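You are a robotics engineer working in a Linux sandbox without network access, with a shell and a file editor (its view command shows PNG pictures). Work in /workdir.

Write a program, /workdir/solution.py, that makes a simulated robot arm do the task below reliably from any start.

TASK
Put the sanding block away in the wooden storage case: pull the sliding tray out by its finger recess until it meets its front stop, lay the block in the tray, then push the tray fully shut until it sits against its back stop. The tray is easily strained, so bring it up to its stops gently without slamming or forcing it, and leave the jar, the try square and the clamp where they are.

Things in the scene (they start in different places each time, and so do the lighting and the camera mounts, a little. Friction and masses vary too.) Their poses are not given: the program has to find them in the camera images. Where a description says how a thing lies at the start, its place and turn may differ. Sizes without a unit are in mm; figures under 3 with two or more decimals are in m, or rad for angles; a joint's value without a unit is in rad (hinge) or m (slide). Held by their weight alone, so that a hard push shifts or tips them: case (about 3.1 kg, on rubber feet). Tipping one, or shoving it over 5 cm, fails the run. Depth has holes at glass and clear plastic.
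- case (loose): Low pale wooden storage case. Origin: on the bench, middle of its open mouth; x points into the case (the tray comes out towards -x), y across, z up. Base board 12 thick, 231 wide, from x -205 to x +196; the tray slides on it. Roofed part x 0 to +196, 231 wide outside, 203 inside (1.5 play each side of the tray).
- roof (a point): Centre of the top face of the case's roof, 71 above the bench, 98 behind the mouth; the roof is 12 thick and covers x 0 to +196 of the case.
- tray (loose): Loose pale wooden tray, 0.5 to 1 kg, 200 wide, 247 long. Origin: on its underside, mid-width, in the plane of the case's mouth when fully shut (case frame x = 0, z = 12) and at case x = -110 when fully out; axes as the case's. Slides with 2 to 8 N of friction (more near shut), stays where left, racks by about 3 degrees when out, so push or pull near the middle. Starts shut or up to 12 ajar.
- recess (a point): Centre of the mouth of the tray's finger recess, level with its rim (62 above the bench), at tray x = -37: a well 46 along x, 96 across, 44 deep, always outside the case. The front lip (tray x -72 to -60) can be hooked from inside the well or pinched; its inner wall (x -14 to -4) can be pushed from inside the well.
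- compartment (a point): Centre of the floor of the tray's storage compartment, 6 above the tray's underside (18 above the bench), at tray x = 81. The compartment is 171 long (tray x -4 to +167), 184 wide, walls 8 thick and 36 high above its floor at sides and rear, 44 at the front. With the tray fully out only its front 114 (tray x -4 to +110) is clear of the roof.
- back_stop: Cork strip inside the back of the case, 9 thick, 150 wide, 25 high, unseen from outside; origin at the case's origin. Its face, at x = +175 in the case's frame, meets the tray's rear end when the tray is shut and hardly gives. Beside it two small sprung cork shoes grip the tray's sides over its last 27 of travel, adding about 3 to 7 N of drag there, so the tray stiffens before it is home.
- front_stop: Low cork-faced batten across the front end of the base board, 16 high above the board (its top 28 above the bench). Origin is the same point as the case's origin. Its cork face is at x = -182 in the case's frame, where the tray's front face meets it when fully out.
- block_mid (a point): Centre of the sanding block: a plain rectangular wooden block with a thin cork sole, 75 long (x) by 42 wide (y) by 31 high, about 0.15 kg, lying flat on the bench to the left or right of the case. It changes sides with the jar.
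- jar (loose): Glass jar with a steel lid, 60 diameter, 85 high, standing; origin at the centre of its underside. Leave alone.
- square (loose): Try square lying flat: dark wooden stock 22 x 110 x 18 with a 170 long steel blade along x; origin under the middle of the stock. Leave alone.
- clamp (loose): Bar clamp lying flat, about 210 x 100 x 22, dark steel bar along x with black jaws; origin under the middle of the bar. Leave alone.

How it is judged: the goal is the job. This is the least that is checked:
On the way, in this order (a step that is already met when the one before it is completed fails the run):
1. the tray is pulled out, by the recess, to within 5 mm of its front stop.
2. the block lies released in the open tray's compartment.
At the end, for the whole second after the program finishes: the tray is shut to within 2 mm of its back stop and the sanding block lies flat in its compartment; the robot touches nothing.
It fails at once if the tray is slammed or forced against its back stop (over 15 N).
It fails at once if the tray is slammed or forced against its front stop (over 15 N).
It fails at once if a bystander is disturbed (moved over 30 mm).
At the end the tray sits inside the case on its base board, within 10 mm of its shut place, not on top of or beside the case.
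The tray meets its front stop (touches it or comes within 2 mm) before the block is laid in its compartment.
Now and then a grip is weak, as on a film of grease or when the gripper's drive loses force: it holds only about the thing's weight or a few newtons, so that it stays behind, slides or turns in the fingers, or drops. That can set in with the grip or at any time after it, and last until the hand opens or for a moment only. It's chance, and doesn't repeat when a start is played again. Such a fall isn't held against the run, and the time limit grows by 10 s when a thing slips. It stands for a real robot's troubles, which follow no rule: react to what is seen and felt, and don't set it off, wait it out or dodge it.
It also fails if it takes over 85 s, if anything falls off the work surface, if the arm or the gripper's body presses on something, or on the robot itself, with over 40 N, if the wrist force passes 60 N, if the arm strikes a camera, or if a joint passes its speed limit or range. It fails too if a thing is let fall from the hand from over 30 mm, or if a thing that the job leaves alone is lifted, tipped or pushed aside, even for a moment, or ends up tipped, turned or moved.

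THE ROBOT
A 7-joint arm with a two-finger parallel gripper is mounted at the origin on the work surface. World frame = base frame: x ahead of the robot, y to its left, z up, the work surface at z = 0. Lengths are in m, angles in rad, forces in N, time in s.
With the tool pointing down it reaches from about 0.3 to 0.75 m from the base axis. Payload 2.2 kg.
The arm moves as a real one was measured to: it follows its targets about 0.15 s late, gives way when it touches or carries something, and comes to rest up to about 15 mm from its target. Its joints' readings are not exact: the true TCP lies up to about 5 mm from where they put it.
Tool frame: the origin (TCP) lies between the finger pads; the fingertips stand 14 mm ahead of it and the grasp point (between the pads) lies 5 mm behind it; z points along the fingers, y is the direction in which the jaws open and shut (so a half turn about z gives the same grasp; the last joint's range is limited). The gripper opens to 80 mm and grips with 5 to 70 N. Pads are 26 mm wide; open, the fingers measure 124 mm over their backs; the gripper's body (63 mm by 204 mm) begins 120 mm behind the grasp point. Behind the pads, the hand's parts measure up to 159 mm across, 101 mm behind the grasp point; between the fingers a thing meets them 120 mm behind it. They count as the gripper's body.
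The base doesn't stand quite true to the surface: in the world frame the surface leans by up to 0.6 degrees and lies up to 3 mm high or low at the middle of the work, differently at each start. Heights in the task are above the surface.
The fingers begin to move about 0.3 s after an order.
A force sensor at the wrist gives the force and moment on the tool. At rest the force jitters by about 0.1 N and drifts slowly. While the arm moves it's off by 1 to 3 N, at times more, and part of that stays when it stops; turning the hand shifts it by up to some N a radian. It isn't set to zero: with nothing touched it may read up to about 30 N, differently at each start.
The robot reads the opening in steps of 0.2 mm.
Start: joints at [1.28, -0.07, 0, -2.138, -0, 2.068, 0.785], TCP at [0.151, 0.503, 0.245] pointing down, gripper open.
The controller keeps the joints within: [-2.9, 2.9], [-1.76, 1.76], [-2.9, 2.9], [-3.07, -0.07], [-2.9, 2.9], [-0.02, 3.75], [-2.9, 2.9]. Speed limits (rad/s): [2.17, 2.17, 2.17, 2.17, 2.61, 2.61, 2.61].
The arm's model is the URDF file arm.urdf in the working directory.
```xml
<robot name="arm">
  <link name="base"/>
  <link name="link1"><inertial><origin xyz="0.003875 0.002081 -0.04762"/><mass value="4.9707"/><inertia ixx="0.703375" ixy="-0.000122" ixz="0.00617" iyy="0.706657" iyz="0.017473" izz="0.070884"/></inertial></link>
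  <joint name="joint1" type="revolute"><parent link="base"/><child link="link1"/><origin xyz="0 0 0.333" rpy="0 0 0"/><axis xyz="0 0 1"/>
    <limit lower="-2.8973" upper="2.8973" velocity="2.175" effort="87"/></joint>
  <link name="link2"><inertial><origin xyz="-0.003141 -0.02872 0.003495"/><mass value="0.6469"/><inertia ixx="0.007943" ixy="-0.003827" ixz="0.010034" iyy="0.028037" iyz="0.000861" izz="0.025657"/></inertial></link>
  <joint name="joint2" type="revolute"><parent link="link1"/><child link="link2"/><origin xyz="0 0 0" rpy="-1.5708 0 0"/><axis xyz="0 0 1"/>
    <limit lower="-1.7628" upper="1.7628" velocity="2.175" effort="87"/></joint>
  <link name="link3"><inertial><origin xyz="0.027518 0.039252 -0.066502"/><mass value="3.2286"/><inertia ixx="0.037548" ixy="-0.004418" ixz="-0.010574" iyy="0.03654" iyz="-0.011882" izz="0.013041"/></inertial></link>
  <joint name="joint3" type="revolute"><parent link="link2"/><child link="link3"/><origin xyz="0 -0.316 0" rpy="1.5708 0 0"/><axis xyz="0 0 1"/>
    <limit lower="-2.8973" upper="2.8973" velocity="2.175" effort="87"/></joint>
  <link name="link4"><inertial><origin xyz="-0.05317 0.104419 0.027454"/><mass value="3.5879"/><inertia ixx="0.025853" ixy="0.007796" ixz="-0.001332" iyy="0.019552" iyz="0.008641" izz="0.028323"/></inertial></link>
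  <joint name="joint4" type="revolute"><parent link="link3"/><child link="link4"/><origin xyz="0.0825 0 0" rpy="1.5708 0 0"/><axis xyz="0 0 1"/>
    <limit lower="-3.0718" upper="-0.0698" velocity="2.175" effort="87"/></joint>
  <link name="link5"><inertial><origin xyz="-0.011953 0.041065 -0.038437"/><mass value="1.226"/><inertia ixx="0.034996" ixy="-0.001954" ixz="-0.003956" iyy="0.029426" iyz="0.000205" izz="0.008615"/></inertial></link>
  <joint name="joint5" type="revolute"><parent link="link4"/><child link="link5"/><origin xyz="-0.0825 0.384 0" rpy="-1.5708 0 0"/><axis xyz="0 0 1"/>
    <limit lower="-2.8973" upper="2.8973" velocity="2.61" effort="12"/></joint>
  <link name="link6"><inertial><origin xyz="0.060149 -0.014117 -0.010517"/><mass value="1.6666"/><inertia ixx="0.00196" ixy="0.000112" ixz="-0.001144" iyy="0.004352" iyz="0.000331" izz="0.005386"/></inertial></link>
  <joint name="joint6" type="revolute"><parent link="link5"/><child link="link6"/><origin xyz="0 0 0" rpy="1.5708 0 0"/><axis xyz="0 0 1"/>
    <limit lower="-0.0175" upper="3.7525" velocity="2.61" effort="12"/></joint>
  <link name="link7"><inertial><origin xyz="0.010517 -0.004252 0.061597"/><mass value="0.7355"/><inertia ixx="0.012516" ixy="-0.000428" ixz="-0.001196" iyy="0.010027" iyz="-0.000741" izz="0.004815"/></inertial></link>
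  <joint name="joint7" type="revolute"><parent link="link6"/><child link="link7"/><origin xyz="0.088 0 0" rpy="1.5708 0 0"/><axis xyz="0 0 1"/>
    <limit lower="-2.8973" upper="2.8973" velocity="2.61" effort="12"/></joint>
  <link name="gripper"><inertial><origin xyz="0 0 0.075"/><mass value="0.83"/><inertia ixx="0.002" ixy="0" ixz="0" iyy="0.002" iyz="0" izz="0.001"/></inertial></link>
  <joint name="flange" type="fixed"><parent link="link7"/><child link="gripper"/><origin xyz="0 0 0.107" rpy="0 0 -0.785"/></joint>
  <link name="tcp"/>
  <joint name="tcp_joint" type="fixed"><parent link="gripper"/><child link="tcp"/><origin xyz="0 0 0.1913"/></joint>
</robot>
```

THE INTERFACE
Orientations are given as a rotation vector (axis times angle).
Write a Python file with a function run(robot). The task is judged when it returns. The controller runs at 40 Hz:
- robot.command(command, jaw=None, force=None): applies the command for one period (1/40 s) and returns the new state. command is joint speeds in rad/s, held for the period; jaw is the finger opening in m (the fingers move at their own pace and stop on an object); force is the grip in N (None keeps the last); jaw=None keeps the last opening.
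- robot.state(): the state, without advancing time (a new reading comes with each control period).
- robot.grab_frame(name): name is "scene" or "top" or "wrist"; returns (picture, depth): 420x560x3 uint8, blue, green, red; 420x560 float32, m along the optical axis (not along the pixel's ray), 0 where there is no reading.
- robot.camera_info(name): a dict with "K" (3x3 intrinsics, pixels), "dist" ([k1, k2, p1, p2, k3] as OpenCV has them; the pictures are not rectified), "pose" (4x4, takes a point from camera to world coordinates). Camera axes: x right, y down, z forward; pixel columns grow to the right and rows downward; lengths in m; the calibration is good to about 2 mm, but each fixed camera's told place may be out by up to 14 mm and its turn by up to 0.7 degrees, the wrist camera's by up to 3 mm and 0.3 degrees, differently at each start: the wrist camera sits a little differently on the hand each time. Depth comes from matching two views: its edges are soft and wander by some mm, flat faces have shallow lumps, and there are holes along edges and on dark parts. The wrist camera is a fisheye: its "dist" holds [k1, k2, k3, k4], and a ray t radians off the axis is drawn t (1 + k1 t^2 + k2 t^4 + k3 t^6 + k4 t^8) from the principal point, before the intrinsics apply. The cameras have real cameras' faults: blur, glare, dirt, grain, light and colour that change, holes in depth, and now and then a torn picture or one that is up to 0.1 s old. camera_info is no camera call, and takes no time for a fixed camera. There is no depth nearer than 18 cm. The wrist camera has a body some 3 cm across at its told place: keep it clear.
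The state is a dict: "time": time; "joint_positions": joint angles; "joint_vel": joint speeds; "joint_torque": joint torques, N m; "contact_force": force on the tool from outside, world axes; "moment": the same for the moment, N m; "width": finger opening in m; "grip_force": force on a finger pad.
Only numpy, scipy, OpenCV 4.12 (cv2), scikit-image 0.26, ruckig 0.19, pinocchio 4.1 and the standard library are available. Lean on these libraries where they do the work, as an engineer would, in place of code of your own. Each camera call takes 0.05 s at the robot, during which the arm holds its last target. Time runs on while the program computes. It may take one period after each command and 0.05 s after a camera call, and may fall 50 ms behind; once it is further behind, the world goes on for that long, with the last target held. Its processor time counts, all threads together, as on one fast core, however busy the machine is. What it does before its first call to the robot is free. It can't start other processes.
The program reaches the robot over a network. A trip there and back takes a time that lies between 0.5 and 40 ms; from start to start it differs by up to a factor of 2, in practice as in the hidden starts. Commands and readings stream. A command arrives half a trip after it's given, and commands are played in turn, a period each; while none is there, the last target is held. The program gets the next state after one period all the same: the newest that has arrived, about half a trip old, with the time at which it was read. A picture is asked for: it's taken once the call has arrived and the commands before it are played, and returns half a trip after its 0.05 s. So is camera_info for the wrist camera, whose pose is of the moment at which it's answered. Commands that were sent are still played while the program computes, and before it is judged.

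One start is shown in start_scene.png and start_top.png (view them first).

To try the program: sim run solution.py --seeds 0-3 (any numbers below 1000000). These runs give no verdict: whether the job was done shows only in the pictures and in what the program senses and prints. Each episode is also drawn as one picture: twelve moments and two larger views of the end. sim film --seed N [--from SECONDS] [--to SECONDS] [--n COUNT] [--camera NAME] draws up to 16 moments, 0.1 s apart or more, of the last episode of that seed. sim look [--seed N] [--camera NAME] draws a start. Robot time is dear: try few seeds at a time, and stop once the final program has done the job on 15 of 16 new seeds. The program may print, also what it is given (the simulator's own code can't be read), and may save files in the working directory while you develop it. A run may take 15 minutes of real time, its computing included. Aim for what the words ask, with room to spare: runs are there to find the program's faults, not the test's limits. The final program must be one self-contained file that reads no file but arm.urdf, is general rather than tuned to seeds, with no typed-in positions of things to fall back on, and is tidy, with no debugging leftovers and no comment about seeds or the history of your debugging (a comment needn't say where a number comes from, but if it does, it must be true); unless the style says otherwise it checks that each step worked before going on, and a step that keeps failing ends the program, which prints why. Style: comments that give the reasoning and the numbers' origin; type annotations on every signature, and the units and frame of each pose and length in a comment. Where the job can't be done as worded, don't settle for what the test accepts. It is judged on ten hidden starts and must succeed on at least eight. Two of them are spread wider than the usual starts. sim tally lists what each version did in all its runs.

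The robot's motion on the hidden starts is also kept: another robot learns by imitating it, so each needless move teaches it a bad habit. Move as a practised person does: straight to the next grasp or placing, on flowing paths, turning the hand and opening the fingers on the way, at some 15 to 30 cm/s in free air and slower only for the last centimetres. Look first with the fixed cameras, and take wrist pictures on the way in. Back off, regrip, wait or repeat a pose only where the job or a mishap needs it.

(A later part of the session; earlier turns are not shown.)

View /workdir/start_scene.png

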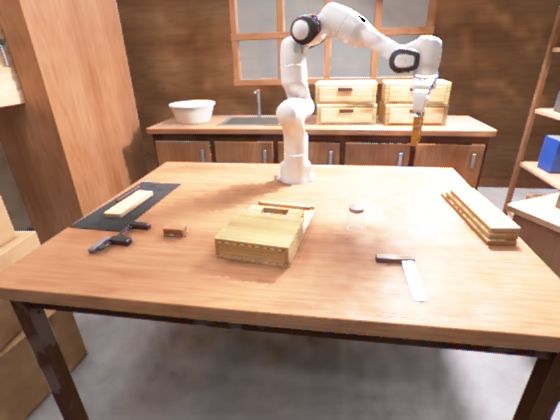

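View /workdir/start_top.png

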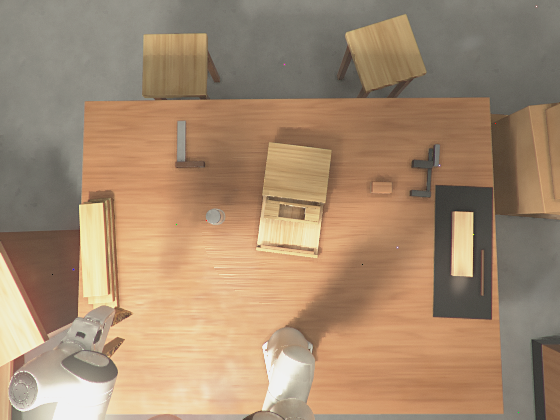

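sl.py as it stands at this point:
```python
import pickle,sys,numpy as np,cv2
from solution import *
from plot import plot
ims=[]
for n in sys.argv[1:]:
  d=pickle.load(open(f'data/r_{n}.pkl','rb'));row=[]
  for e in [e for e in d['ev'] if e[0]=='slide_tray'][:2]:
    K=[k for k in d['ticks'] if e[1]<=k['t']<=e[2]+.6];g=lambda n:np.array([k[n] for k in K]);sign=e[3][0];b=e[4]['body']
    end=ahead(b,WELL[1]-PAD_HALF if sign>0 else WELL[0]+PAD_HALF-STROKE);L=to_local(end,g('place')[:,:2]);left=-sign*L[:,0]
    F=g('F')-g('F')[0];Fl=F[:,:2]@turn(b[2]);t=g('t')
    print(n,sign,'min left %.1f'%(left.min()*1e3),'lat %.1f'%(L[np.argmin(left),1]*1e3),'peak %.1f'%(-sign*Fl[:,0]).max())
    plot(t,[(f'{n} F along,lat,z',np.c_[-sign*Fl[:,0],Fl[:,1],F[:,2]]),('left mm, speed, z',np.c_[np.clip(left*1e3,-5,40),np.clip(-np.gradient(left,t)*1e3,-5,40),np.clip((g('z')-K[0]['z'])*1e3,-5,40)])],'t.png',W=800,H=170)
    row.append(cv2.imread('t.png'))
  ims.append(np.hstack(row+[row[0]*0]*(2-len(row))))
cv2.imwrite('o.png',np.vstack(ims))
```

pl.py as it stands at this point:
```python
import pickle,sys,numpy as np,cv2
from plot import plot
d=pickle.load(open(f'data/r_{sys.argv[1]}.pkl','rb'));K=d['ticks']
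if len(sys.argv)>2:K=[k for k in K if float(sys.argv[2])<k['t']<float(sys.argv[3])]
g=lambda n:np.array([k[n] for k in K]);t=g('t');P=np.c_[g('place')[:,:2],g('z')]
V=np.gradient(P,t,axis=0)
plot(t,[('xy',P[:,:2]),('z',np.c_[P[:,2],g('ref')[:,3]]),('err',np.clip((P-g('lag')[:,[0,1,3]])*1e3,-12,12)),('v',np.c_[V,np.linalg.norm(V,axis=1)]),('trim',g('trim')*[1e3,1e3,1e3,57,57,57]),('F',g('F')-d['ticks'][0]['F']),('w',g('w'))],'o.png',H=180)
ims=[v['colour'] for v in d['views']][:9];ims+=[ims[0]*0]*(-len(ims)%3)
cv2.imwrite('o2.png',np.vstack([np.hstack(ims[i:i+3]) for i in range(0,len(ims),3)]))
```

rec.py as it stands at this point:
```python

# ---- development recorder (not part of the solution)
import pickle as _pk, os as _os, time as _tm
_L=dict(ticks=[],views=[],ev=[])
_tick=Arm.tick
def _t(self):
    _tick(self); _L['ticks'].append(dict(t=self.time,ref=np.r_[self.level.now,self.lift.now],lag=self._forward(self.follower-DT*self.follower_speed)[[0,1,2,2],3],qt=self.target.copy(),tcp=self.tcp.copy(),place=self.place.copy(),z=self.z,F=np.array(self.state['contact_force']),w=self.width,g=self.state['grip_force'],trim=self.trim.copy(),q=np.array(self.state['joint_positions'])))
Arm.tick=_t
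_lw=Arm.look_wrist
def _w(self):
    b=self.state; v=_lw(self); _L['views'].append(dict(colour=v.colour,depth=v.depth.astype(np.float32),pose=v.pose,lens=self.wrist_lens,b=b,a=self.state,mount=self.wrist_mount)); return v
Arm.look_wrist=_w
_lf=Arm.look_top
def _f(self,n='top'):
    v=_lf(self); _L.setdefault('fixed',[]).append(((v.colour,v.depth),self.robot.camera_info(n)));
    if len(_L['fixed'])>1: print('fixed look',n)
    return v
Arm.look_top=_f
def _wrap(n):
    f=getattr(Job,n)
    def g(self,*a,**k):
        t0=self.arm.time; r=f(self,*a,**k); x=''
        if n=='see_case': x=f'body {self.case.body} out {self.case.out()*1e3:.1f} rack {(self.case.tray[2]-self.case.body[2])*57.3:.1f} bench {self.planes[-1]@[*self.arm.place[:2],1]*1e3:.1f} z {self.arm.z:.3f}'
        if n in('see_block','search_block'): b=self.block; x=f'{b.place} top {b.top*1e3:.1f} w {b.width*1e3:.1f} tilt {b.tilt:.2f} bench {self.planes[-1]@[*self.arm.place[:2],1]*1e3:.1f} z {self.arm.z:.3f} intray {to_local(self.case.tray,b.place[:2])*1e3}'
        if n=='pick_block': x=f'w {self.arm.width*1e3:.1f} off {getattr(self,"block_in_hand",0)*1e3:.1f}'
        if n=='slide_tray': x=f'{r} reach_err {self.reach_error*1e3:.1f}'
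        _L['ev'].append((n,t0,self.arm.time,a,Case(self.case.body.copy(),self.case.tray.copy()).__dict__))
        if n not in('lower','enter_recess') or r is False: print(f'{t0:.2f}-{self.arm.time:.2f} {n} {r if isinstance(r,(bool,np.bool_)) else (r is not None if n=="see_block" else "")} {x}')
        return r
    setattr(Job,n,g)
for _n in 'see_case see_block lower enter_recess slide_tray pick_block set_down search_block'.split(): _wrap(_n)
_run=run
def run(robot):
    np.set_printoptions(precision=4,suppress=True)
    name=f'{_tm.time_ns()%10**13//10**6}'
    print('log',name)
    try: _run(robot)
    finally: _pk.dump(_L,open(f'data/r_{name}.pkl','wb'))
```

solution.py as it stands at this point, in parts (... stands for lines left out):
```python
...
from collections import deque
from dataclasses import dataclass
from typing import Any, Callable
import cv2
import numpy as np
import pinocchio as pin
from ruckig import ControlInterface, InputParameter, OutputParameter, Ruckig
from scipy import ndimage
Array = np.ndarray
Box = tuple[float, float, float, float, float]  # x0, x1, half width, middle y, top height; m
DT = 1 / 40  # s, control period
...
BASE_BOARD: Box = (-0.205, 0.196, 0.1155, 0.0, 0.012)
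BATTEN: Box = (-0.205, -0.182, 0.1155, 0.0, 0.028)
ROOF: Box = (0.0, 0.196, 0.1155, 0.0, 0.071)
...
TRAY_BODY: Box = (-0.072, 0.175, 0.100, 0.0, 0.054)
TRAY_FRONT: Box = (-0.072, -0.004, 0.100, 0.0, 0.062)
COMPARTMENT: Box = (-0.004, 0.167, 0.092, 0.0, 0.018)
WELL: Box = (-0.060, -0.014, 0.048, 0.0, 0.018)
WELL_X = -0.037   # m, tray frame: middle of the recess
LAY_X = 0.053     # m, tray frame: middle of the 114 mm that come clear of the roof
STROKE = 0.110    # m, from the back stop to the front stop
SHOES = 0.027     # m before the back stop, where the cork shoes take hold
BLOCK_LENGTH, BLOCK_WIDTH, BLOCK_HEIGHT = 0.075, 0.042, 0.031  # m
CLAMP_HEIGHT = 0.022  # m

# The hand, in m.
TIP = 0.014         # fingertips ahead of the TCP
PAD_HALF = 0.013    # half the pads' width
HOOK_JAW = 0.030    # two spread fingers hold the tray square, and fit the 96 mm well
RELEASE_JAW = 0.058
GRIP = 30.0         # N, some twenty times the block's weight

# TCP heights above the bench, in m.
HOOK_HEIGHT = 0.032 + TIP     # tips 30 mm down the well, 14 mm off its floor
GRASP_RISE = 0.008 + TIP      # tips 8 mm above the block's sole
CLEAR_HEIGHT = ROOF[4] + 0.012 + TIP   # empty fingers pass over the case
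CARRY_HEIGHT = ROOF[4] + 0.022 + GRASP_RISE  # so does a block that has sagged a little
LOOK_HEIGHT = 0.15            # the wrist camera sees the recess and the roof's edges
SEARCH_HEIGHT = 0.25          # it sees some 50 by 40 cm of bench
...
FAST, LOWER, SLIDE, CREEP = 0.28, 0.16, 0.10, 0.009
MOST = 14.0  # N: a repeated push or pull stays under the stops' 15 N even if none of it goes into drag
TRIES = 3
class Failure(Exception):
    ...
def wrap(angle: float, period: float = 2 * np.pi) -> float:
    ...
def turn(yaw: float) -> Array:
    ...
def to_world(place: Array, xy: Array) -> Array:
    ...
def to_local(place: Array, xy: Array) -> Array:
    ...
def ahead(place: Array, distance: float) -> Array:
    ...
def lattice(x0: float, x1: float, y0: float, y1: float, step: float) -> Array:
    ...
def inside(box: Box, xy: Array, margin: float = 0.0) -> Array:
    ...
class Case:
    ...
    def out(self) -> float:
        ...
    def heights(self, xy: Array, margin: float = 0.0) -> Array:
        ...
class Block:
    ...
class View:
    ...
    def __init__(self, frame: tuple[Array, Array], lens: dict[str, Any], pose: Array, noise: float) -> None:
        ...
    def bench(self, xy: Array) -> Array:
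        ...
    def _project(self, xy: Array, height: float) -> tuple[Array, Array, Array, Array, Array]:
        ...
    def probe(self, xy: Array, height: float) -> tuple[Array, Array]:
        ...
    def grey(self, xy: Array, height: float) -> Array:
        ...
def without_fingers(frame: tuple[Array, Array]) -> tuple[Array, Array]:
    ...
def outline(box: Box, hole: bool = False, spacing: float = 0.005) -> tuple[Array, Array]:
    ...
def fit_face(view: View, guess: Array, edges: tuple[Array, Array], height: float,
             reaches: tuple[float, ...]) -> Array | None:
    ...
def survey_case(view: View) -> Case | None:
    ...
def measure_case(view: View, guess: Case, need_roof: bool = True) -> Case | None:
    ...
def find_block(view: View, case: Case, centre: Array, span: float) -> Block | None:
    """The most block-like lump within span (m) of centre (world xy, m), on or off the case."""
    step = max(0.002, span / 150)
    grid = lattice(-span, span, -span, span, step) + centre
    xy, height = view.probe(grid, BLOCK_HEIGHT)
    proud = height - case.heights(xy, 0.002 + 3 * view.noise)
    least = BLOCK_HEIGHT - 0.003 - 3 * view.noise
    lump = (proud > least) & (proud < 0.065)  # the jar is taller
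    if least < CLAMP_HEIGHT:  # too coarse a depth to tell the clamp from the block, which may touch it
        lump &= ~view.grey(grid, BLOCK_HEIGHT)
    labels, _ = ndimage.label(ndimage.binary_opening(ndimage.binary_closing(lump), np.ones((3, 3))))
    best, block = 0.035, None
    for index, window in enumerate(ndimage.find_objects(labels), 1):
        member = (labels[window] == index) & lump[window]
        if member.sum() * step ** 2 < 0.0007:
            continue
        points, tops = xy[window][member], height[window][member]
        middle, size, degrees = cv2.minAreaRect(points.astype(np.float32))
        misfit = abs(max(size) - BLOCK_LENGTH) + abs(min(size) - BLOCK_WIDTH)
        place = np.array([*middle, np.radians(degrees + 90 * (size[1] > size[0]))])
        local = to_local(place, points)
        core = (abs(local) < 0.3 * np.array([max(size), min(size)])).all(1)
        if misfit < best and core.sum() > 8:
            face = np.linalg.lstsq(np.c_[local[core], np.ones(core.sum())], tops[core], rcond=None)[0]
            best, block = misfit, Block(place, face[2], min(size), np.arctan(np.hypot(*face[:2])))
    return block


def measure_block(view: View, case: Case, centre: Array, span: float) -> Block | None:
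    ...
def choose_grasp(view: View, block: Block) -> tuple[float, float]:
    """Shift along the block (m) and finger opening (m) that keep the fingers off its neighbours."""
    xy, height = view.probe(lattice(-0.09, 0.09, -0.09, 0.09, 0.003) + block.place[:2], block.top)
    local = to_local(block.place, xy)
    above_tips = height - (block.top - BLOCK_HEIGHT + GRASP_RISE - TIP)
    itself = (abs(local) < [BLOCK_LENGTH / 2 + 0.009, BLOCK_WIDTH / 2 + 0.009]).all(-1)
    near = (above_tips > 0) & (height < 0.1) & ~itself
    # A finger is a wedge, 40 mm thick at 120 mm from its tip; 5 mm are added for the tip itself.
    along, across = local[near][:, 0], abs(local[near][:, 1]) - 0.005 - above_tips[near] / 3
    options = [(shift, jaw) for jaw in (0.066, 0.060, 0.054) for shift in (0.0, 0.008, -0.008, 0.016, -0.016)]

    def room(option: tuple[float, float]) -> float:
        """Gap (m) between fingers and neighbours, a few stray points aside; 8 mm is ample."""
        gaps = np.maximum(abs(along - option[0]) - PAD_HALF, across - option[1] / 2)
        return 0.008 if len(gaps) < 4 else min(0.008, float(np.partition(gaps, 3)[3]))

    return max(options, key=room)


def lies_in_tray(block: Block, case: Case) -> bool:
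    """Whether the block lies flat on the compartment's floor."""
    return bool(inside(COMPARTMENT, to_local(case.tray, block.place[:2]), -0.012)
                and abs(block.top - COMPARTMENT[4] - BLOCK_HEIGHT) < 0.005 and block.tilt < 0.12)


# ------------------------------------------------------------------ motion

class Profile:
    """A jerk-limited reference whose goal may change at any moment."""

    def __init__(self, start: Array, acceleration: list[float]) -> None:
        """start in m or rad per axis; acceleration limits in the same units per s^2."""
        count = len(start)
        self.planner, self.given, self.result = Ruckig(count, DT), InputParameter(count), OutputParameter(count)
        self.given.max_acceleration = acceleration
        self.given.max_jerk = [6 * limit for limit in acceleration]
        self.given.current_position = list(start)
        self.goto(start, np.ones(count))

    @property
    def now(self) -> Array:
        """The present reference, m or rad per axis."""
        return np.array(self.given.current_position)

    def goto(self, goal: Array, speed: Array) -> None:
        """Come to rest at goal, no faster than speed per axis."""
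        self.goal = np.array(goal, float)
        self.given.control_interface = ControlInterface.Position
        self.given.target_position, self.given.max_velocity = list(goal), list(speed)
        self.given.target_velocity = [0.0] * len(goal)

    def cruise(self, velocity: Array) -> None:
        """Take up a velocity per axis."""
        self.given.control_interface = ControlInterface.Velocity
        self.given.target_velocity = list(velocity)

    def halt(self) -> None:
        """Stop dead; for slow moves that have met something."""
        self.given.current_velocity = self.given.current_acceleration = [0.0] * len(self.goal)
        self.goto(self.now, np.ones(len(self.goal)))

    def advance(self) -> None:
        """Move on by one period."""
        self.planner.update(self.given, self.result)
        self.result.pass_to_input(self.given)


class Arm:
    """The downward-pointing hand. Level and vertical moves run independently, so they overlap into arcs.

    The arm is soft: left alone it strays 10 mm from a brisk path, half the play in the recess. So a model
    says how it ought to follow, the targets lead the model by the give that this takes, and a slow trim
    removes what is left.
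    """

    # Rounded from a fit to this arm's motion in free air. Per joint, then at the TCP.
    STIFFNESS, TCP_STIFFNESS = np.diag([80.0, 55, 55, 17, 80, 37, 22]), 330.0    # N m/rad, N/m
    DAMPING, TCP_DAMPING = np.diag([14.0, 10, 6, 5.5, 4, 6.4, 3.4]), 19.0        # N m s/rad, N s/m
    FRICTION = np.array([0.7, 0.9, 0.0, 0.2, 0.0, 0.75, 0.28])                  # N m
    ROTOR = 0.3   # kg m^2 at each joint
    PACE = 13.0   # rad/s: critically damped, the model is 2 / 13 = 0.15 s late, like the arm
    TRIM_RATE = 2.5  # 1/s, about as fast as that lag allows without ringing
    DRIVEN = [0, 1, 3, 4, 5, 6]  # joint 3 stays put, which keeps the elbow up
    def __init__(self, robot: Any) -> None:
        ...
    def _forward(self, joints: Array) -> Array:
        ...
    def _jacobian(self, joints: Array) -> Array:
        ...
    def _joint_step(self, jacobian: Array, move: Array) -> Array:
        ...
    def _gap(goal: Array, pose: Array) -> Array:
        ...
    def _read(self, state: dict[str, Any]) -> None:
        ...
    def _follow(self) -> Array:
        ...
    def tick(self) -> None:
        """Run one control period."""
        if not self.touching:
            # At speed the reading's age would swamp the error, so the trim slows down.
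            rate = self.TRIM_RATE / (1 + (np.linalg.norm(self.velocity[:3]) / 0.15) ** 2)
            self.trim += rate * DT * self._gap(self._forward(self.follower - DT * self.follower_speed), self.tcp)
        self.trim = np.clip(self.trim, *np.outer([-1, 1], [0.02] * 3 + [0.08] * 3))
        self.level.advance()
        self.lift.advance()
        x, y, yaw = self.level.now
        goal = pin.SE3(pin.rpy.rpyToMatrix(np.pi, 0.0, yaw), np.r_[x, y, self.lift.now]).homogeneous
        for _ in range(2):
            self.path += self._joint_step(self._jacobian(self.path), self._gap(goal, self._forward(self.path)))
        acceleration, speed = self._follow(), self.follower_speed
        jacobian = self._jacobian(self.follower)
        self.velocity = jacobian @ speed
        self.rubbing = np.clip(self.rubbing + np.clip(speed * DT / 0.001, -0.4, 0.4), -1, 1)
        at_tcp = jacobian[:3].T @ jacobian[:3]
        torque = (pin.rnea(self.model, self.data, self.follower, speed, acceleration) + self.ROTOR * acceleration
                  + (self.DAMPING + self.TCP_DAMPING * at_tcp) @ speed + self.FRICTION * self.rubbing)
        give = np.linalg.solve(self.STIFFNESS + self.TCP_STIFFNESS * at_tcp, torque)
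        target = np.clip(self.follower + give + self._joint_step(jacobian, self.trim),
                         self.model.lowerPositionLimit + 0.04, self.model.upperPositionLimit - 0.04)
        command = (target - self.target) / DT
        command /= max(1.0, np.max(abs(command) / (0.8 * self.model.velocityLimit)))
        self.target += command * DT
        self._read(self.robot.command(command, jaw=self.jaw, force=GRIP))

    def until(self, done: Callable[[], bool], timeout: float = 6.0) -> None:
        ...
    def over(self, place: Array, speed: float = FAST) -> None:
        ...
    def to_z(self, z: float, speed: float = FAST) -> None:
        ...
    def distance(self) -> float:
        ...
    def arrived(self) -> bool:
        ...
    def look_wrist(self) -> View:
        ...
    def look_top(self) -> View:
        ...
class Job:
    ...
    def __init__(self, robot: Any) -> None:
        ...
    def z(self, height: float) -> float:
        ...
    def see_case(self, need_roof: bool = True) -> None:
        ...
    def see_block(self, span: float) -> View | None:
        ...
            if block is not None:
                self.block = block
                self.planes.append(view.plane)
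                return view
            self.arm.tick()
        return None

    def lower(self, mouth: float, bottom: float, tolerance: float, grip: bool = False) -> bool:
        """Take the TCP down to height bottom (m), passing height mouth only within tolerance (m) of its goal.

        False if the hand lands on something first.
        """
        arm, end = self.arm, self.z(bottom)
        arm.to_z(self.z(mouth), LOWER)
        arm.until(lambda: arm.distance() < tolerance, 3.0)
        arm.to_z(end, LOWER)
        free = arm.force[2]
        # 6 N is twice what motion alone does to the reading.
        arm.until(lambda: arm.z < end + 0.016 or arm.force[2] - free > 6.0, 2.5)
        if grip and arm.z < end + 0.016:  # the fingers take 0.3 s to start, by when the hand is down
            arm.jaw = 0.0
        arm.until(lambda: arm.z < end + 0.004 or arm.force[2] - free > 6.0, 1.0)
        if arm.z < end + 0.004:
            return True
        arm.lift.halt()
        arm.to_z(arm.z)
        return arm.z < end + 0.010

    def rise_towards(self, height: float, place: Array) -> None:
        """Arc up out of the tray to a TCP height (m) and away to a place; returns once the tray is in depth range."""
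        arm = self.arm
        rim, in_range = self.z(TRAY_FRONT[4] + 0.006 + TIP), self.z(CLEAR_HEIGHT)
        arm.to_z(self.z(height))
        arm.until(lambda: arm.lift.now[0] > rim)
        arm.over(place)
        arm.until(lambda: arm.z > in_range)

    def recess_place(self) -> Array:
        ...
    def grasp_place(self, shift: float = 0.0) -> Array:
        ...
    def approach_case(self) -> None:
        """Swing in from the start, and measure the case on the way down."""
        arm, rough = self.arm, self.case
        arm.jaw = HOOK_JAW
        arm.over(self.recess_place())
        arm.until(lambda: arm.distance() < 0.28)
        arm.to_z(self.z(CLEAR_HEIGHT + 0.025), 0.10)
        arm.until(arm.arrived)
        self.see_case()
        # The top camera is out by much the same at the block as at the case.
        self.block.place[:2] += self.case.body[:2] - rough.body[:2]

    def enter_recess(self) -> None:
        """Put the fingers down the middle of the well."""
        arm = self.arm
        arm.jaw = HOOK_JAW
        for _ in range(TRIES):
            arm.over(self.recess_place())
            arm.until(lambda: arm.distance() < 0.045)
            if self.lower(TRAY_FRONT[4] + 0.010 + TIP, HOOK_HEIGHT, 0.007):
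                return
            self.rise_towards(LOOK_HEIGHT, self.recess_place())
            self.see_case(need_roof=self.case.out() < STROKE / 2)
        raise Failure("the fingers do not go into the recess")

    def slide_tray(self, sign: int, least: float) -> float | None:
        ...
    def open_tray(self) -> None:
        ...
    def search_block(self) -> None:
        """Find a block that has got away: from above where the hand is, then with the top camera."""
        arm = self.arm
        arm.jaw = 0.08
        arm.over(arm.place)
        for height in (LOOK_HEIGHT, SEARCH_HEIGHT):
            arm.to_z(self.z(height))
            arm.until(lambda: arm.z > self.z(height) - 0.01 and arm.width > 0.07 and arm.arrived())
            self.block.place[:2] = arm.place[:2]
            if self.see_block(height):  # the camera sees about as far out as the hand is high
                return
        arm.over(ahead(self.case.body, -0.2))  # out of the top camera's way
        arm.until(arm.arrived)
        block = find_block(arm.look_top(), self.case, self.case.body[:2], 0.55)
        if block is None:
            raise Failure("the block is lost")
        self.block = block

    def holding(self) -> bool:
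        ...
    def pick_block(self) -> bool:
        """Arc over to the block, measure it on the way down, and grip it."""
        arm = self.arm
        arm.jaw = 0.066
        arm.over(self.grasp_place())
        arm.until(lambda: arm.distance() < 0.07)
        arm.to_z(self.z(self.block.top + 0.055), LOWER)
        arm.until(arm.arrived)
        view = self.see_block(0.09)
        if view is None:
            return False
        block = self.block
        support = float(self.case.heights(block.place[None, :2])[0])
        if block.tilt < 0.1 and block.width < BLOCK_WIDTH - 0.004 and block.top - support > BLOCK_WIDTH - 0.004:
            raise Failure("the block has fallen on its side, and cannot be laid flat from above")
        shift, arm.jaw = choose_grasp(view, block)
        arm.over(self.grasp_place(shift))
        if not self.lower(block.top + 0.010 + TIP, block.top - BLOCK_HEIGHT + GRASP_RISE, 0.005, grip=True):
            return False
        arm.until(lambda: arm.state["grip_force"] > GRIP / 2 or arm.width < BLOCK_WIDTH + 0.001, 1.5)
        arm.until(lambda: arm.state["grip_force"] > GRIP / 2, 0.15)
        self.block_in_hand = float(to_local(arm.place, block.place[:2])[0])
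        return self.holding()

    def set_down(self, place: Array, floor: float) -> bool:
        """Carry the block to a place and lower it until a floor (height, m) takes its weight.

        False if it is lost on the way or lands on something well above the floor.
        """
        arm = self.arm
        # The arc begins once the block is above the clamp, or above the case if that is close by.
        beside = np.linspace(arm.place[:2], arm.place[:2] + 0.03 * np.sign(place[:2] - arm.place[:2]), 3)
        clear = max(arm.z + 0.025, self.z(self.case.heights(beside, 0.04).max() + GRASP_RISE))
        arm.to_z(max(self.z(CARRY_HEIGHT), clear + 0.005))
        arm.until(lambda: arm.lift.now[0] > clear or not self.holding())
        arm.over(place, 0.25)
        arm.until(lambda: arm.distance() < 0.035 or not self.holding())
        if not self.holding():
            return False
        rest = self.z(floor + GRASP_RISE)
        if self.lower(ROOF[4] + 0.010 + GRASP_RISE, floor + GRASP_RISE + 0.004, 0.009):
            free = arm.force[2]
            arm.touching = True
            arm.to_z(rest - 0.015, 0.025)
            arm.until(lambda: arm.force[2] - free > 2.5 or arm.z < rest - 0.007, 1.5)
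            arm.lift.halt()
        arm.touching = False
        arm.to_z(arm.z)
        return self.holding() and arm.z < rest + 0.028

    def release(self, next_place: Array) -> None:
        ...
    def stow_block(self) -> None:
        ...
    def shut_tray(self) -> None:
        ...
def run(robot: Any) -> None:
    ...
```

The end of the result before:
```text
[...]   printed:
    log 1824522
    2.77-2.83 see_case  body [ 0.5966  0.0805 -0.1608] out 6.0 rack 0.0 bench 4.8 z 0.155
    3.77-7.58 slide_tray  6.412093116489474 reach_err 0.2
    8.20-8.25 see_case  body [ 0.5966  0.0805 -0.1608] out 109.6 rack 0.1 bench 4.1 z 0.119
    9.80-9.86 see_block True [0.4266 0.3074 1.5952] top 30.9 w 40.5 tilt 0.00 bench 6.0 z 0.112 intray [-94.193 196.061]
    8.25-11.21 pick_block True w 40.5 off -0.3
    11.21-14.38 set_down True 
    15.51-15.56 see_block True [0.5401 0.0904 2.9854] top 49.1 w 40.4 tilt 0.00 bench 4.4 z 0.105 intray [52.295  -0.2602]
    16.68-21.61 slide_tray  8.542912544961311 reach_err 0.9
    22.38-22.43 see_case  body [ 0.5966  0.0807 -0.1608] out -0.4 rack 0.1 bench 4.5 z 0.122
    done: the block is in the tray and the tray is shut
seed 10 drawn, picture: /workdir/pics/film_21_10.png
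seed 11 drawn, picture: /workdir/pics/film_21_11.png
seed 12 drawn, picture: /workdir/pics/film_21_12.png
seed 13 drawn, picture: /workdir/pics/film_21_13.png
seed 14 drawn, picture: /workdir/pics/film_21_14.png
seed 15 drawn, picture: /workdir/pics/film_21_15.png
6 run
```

```bash
cd /workdir; python3 sl.py 1791634 1791841 1791663 1824522; cp o.png o3.png; python3 pl.py 1791634
```

View /workdir/o.png

View /workdir/o3.png

View /workdir/pics/film_21_15.png

```text
1791634 -1 min left 2.9 lat 0.9 peak 6.0
1791634 1 min left -3.3 lat 2.9 peak 9.9
1791841 -1 min left -1.0 lat -0.5 peak 7.0
1791841 1 min left -0.7 lat 1.0 peak 12.7
1791663 -1 min left -0.4 lat 0.4 peak 7.1
1791663 1 min left -0.3 lat 1.9 peak 11.8
1824522 -1 min left 0.2 lat 0.8 peak 6.9
1824522 1 min left -0.9 lat 2.2 peak 8.7
```

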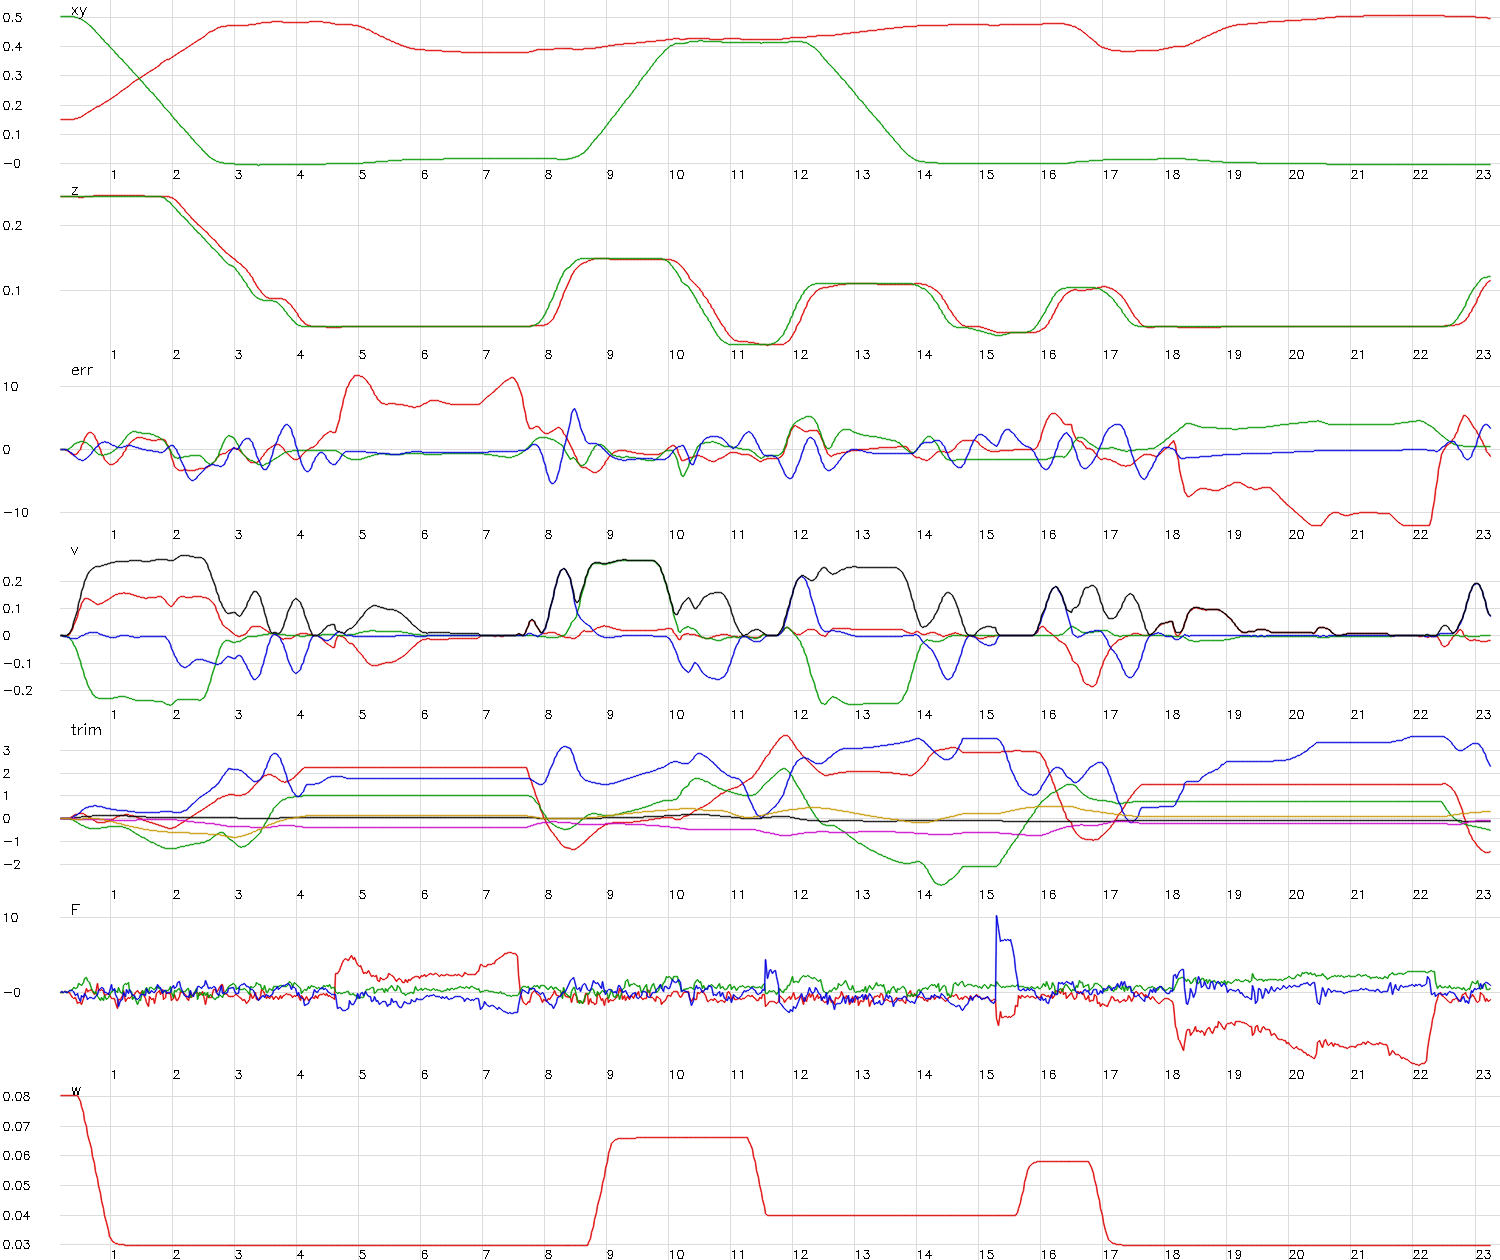

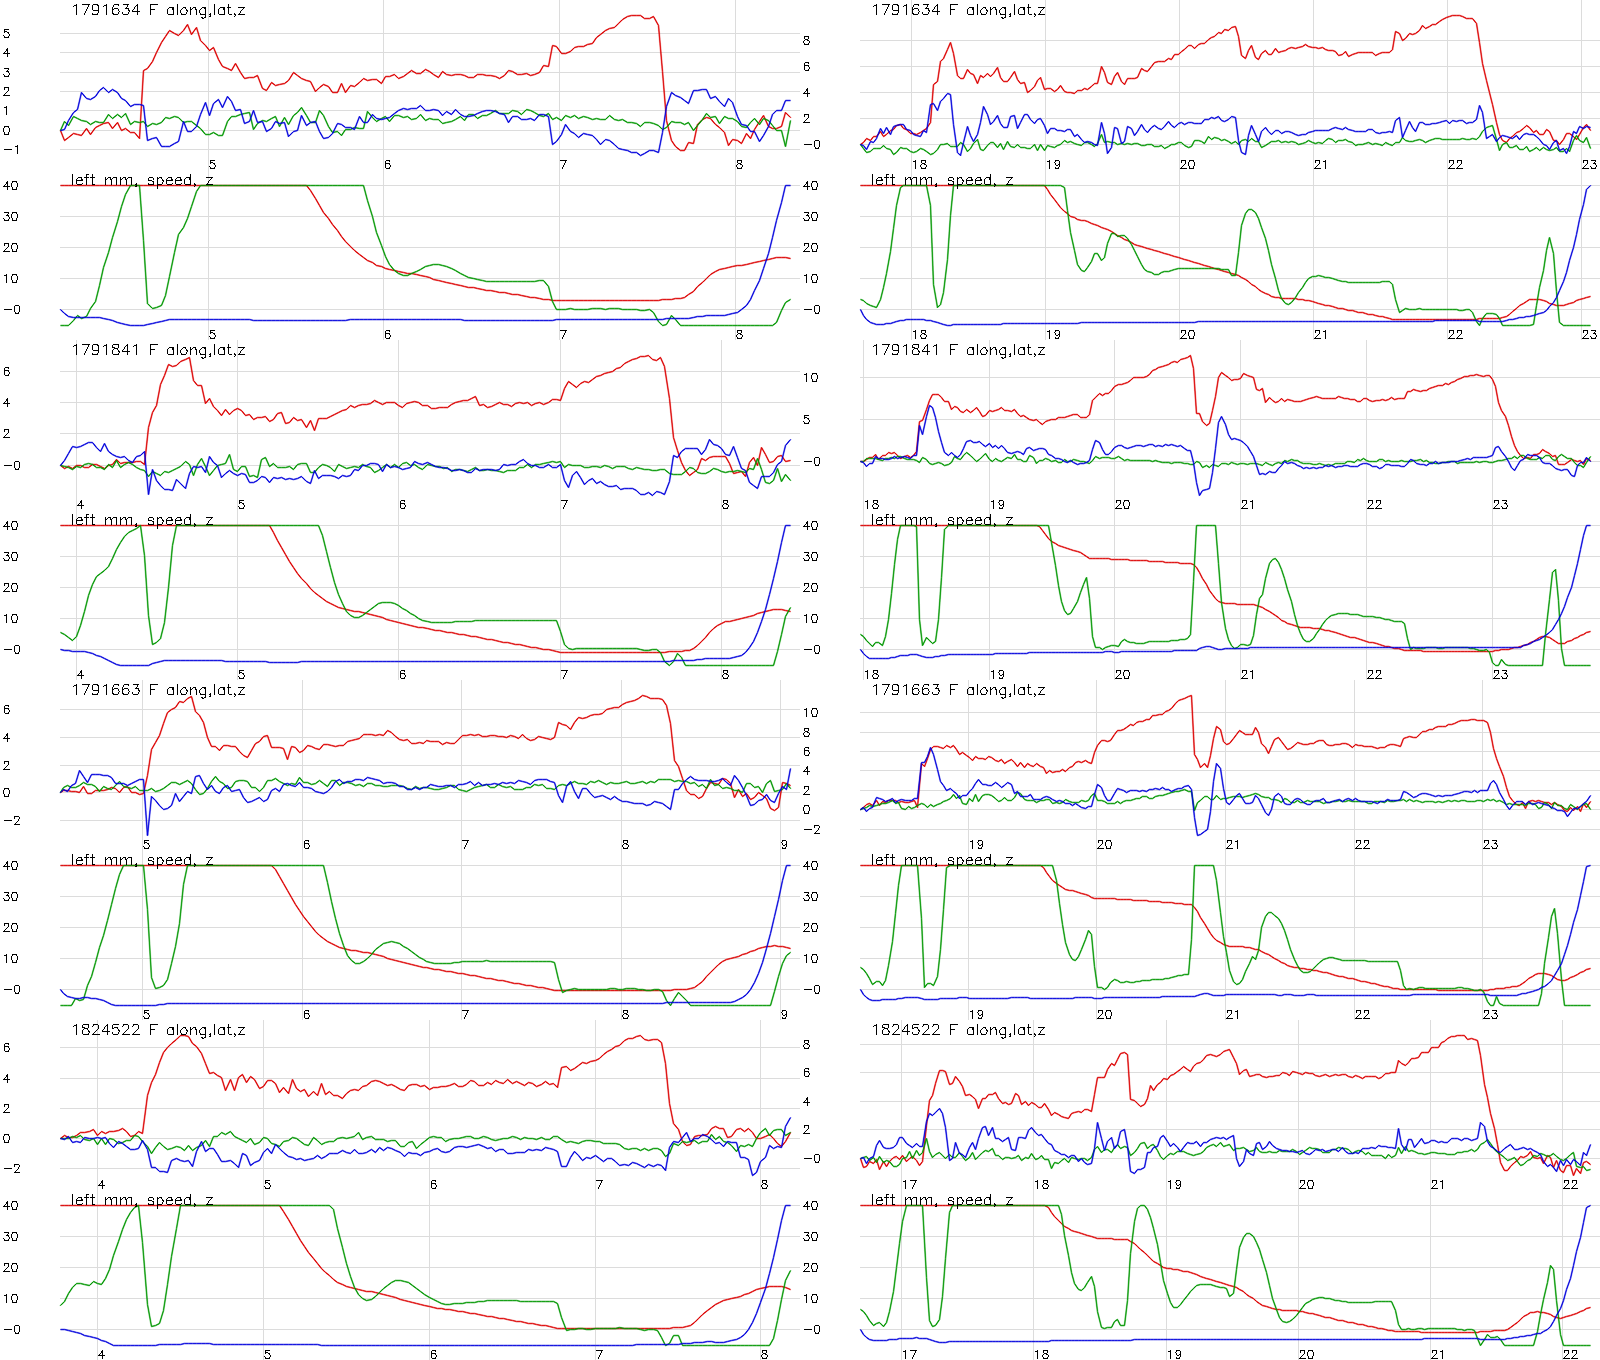

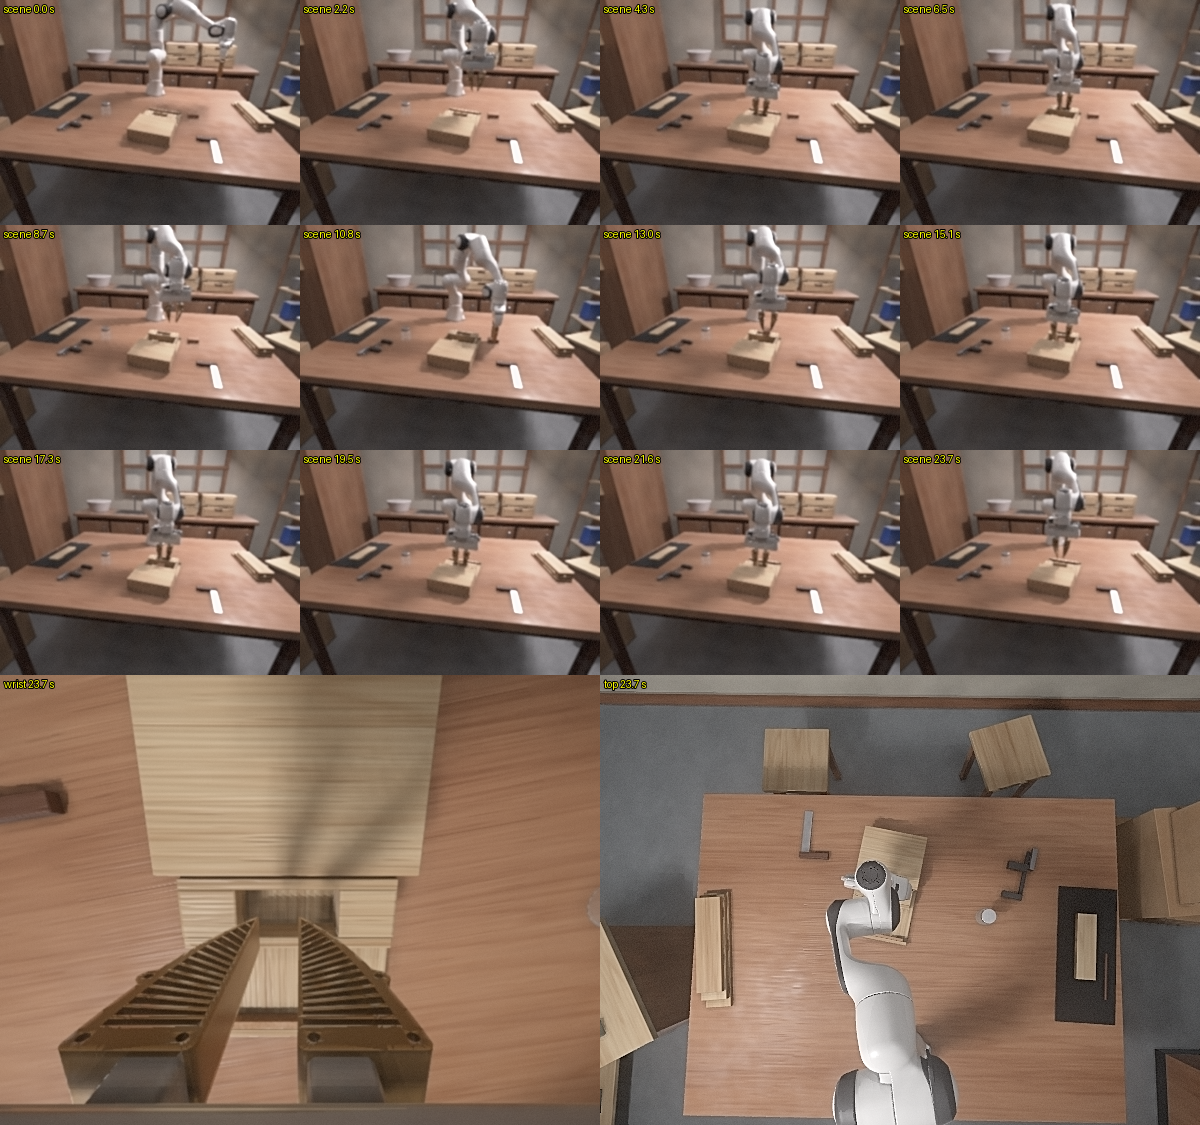

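```bash
cd /workdir; python3 - <<'E'
s=open('solution.py').read()
def rep(a,b):
    global s
    assert s.count(a)==1,(s.count(a),a)
    s=s.replace(a,b)
a=s.index("    def lower(self"); b=s.index("    def rise_towards")
s=s[:a]+'''    def line_up(self, height: float, tolerance: float) -> None:
        """Start down, but no lower than a TCP height (m) until within tolerance (m) of the level goal."""
        self.arm.to_z(self.z(height), LOWER)
        self.arm.until(lambda: self.arm.distance() < tolerance, 3.0)

    def sink(self, z: float, speed: float, done: Callable[[], bool], limit: float = 6.0) -> bool:
        """Head down for a world z (m) at speed (m/s) until done(); False if the hand lands on something first.

        Landing is a rise in the upward force of limit (N); motion alone does up to 3 N to the reading.
        """
        arm, free = self.arm, self.arm.force[2]
        arm.to_z(z, speed)
        arm.until(lambda: done() or arm.force[2] - free > limit, 3.0)
        if done():
            return True
        arm.lift.halt()
        arm.to_z(arm.z)
        return False

'''+s[b:]
rep('''            if self.lower(TRAY_FRONT[4] + 0.010 + TIP, HOOK_HEIGHT, 0.007):
                return
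''','''            self.line_up(TRAY_FRONT[4] + 0.010 + TIP, 0.007)
            bottom = self.z(HOOK_HEIGHT)
            if self.sink(bottom, LOWER, lambda: arm.z < bottom + 0.005) or arm.z < bottom + 0.010:
                return
''')
rep('''        if not self.lower(block.top + 0.010 + TIP, block.top - BLOCK_HEIGHT + GRASP_RISE, 0.005, grip=True):
            return False
''','''        self.line_up(block.top + 0.010 + TIP, 0.005)
        bottom = self.z(block.top - BLOCK_HEIGHT + GRASP_RISE)
        if not self.sink(bottom, LOWER, lambda: arm.z < bottom + 0.014):
            return False
        arm.jaw = 0.0  # the fingers take 0.3 s to start, by when the hand is down
        self.sink(bottom, LOWER, lambda: arm.z < bottom + 0.004)
''')
a=s.index("        if self.lower(ROOF[4]"); b=s.index("        return self.holding() and arm.z")
s=s[:a]+'''        self.line_up(ROOF[4] + 0.010 + GRASP_RISE, 0.009)
        if self.sink(rest + 0.003, LOWER, lambda: arm.lift.now[0] < rest + 0.006):
            self.sink(rest - 0.012, 0.025, lambda: arm.z < rest - 0.006, limit=4.5)
'''+s[b:]
rep("        arm.to_z(arm.z)\n        return self.holding() and arm.z","        return self.holding() and arm.z") if "        arm.to_z(arm.z)\n        return self.holding() and arm.z" in s else None
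rep("        return self.holding() and arm.z < rest + 0.028","        # A block that has slid or tilted in the fingers lands early, by less than the lowest wall's 36 mm.\n        return self.holding() and arm.z < rest + 0.028")
rep("arm.distance() < 0.28)","arm.distance() < 0.23)")
rep('''        arm.jaw = 0.08
        arm.over(arm.place)
''','''        arm.jaw = PICK_JAW
        arm.over(arm.place)
        arm.until(lambda: arm.width < BLOCK_HEIGHT or arm.state["grip_force"] < 1.0, 1.0)  # lift nothing with it
''')
rep("arm.width > 0.07 and","arm.width > PICK_JAW - 0.01 and")
rep("        arm.jaw = 0.066\n","        arm.jaw = PICK_JAW\n")
rep("for jaw in (0.066, 0.060, 0.054)","for jaw in (PICK_JAW, 0.060, 0.054)")
rep("RELEASE_JAW = 0.058\n","PICK_JAW = 0.066    # 12 mm to spare on each side of the block\nRELEASE_JAW = 0.058\n")
rep('''self._gap(goal, self._forward(self.path)))
''','''self._gap(goal, self._forward(self.path)))
            self.path[3] = min(self.path[3], self.STRAIGHTEST)
''')
rep("    DRIVEN = [","    STRAIGHTEST = -0.6  # rad at joint 4: the elbow is straight, and the arm singular, at -0.47\n    DRIVEN = [")
# the robot's own base is no candidate
rep("    lump = (proud > least) & (proud < 0.065)  # the jar is taller\n","    lump = (proud > least) & (proud < 0.065)  # the jar is taller\n    lump &= np.linalg.norm(grid, axis=-1) > 0.2  # the robot's own foot\n")
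open('solution.py','w').write(s)
r=open('rec.py').read().replace("see_block lower ","see_block ")
open('rec.py','w').write(r)
E
cat > inj.py <<'E'

# ---- development fault injection
class _Faulty:
    def __init__(s,r): s.r=r; s.open_until=-1; s.q=[]; s.st=None
    def __getattr__(s,n): return getattr(s.r,n)
    def command(s,c,jaw=None,force=None):
        if s.r.state()['time']<s.open_until: jaw=0.05
        st=s.r.command(c,jaw=jaw,force=force); s.q.append(st)
        return s.q[max(0,len(s.q)-1-LATE)]
_sd=Job.set_down; _done=[]
def _sd2(self,place,floor):
    arm=self.arm; t=Arm.tick
    def tk(a):
        t(a)
        if not _done and DROP and np.linalg.norm(a.place[:2]-place[:2])<DROP and a.z>.08:
            _done.append(1); a.robot.open_until=a.time+.12; print('inject',a.time)
    Arm.tick=tk
    try: return _sd(self,place,floor)
    finally: Arm.tick=t
Job.set_down=_sd2
_run2=run
def run(robot): _run2(_Faulty(robot))
E
mk(){ (cat solution.py rec.py; echo "DROP=$2; LATE=$3"; cat inj.py) > $1; }
mk d1.py 0.27 0; mk d2.py 0.19 0; mk d3.py 0.16 0; mk d4.py 0 2
sim run d1.py --seeds 20 & sim run d2.py --seeds 21 > l2 & sim run d3.py --seeds 22 > l3 & sim run d4.py --seeds 23 > l4; wait; cat l2 l3 l4
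```

```text
seed 20: ran (16.26 s, 0.07 s of it while the program computed)
  peaks (forces smoothed over 0.04 s; joint_speed as a share of its limit): {'wrist_N': 6.32, 'joint_speed': 0.55}
  printed:
    log 1934723
    3.02-3.08 see_case  body [ 0.5444 -0.034   0.0228] out 7.5 rack 0.7 bench 7.1 z 0.172
    4.00-7.75 slide_tray  4.92490728503054 reach_err 0.3
    8.38-8.43 see_case  body [ 0.5444 -0.034   0.0228] out 109.7 rack 0.4 bench 5.8 z 0.121
    9.82-9.88 see_block True [ 0.5038 -0.2969  1.0771] top 30.7 w 41.0 tilt 0.01 bench 0.1 z 0.131 intray [  61.0343 -262.5809]
    8.43-11.12 pick_block True w 40.5 off 0.3
    inject 11.75
    11.12-12.40 set_down False 
    the block is not in the tray; looking for it
    13.72-13.78 see_block True [ 0.4607 -0.1764  2.8677] top 41.6 w 34.7 tilt 0.04 bench 7.7 z 0.156 intray [  21.6002 -140.846 ]
    12.40-13.78 search_block  [ 0.4607 -0.1764  2.8677] top 41.6 w 34.7 tilt 0.04 bench 7.7 z 0.156 intray [  21.6002 -140.846 ]
    14.90-14.96 see_block True [ 0.4596 -0.1819  3.0923] top 41.5 w 32.9 tilt 0.04 bench 7.3 z 0.104 intray [  20.3464 -146.2895]
    stopped: the block has fallen on its side, and cannot be laid flat from above
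seed 20 drawn, picture: /workdir/pics/film_22_20.png
1 run
seed 21: ran (18.65 s, 0.12 s of it while the program computed)
  peaks (forces smoothed over 0.04 s; joint_speed as a share of its limit): {'wrist_N': 6.7, 'joint_speed': 0.36}
  printed:
    log 1934525
    3.29-3.34 see_case  body [ 0.5233 -0.1358 -0.1045] out 4.0 rack -0.2 bench 6.9 z 0.172
    4.54-8.57 slide_tray  5.956723888814558 reach_err -1.2
    9.19-9.24 see_case  body [ 0.5233 -0.1358 -0.1045] out 110.3 rack 0.3 bench 7.5 z 0.122
    11.29-11.34 see_block True [0.5646 0.3043 0.6739] top 31.0 w 41.7 tilt 0.00 bench 4.9 z 0.136 intray [108.0492 439.4866]
    9.24-12.99 pick_block True w 40.5 off -0.1
    inject 14.7667
    12.99-15.42 set_down False 
    the block is not in the tray; looking for it
    16.32-16.38 see_block True [ 0.4809 -0.0789  0.4833] top 60.1 w 37.0 tilt 0.03 bench 6.9 z 0.156 intray [62.5461 49.9382]
    15.42-16.38 search_block  [ 0.4809 -0.0789  0.4833] top 60.1 w 37.0 tilt 0.03 bench 6.9 z 0.156 intray [62.5461 49.9382]
    17.30-17.35 see_block True [ 0.4874 -0.0885  0.5034] top 60.0 w 33.2 tilt 0.04 bench 6.7 z 0.123 intray [69.9302 40.9826]
    stopped: the block has fallen on its side, and cannot be laid flat from above
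seed 21 drawn, picture: /workdir/pics/film_25_21.png
1 run
seed 22: ran (26.66 s, 0.13 s of it while the program computed)
  peaks (forces smoothed over 0.04 s; joint_speed as a share of its limit): {'wrist_N': 8.46, 'joint_speed': 0.43}
  printed:
    log 1934525
    3.51-3.56 see_case  body [ 0.6133 -0.1316  0.0817] out 7.5 rack 0.2 bench 3.3 z 0.173
    4.53-8.23 slide_tray  5.238991083280081 reach_err 1.0
    8.86-8.91 see_case  body [ 0.6133 -0.1316  0.0817] out 109.7 rack 0.5 bench 2.9 z 0.118
    11.16-11.21 see_block True [0.5472 0.3674 2.0418] top 30.8 w 40.5 tilt 0.01 bench 2.1 z 0.128 intray [ 89.3177 500.9772]
    8.91-12.48 pick_block True w 40.5 off 1.1
    inject 14.5833
    12.48-16.86 set_down False 
    the block is not in the tray; looking for it
    17.83-17.88 see_block True [ 0.5673 -0.0873  0.0016] top 49.0 w 40.0 tilt 0.00 bench 3.1 z 0.145 intray [67.8886 46.2893]
    16.86-17.88 search_block  [ 0.5673 -0.0873  0.0016] top 49.0 w 40.0 tilt 0.00 bench 3.1 z 0.145 intray [67.8886 46.2893]
    19.53-24.53 slide_tray  8.102697360997688 reach_err 1.1
    25.31-25.36 see_case  body [ 0.6133 -0.132   0.0807] out -0.1 rack -0.2 bench 2.8 z 0.120
    done: the block is in the tray and the tray is shut
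seed 22 drawn, picture: /workdir/pics/film_23_22.png
1 run
seed 23: ran (25.17 s, 0.09 s of it while the program computed)
  peaks (forces smoothed over 0.04 s; joint_speed as a share of its limit): {'wrist_N': 11.15, 'joint_speed': 0.32}
  printed:
    log 1934533
    2.89-2.99 see_case  body [ 0.5698  0.0154 -0.1389] out 4.5 rack 0.4 bench 7.9 z 0.173
    4.22-7.92 slide_tray  4.499292608680565 reach_err 2.6
    8.57-8.67 see_case  body [ 0.5698  0.0154 -0.1389] out 108.2 rack 0.6 bench 6.8 z 0.129
    10.19-10.29 see_block True [0.4983 0.3517 0.6713] top 31.0 w 42.1 tilt 0.02 bench 6.0 z 0.137 intray [ -5.4661 322.1947]
    8.67-11.97 pick_block True w 40.5 off 0.5
    11.97-15.59 set_down True 
    16.82-16.92 see_block True [0.5127 0.0253 3.02  ] top 49.5 w 40.9 tilt 0.00 bench 6.8 z 0.111 intray [50.3186  0.3377]
    17.99-22.99 slide_tray  7.5177620563028436 reach_err 2.3
    23.77-23.87 see_case  body [ 0.5697  0.0153 -0.1377] out 0.4 rack 0.1 bench 13.3 z 0.128
    done: the block is in the tray and the tray is shut
seed 23 drawn, picture: /workdir/pics/film_24_23.png
1 run
```

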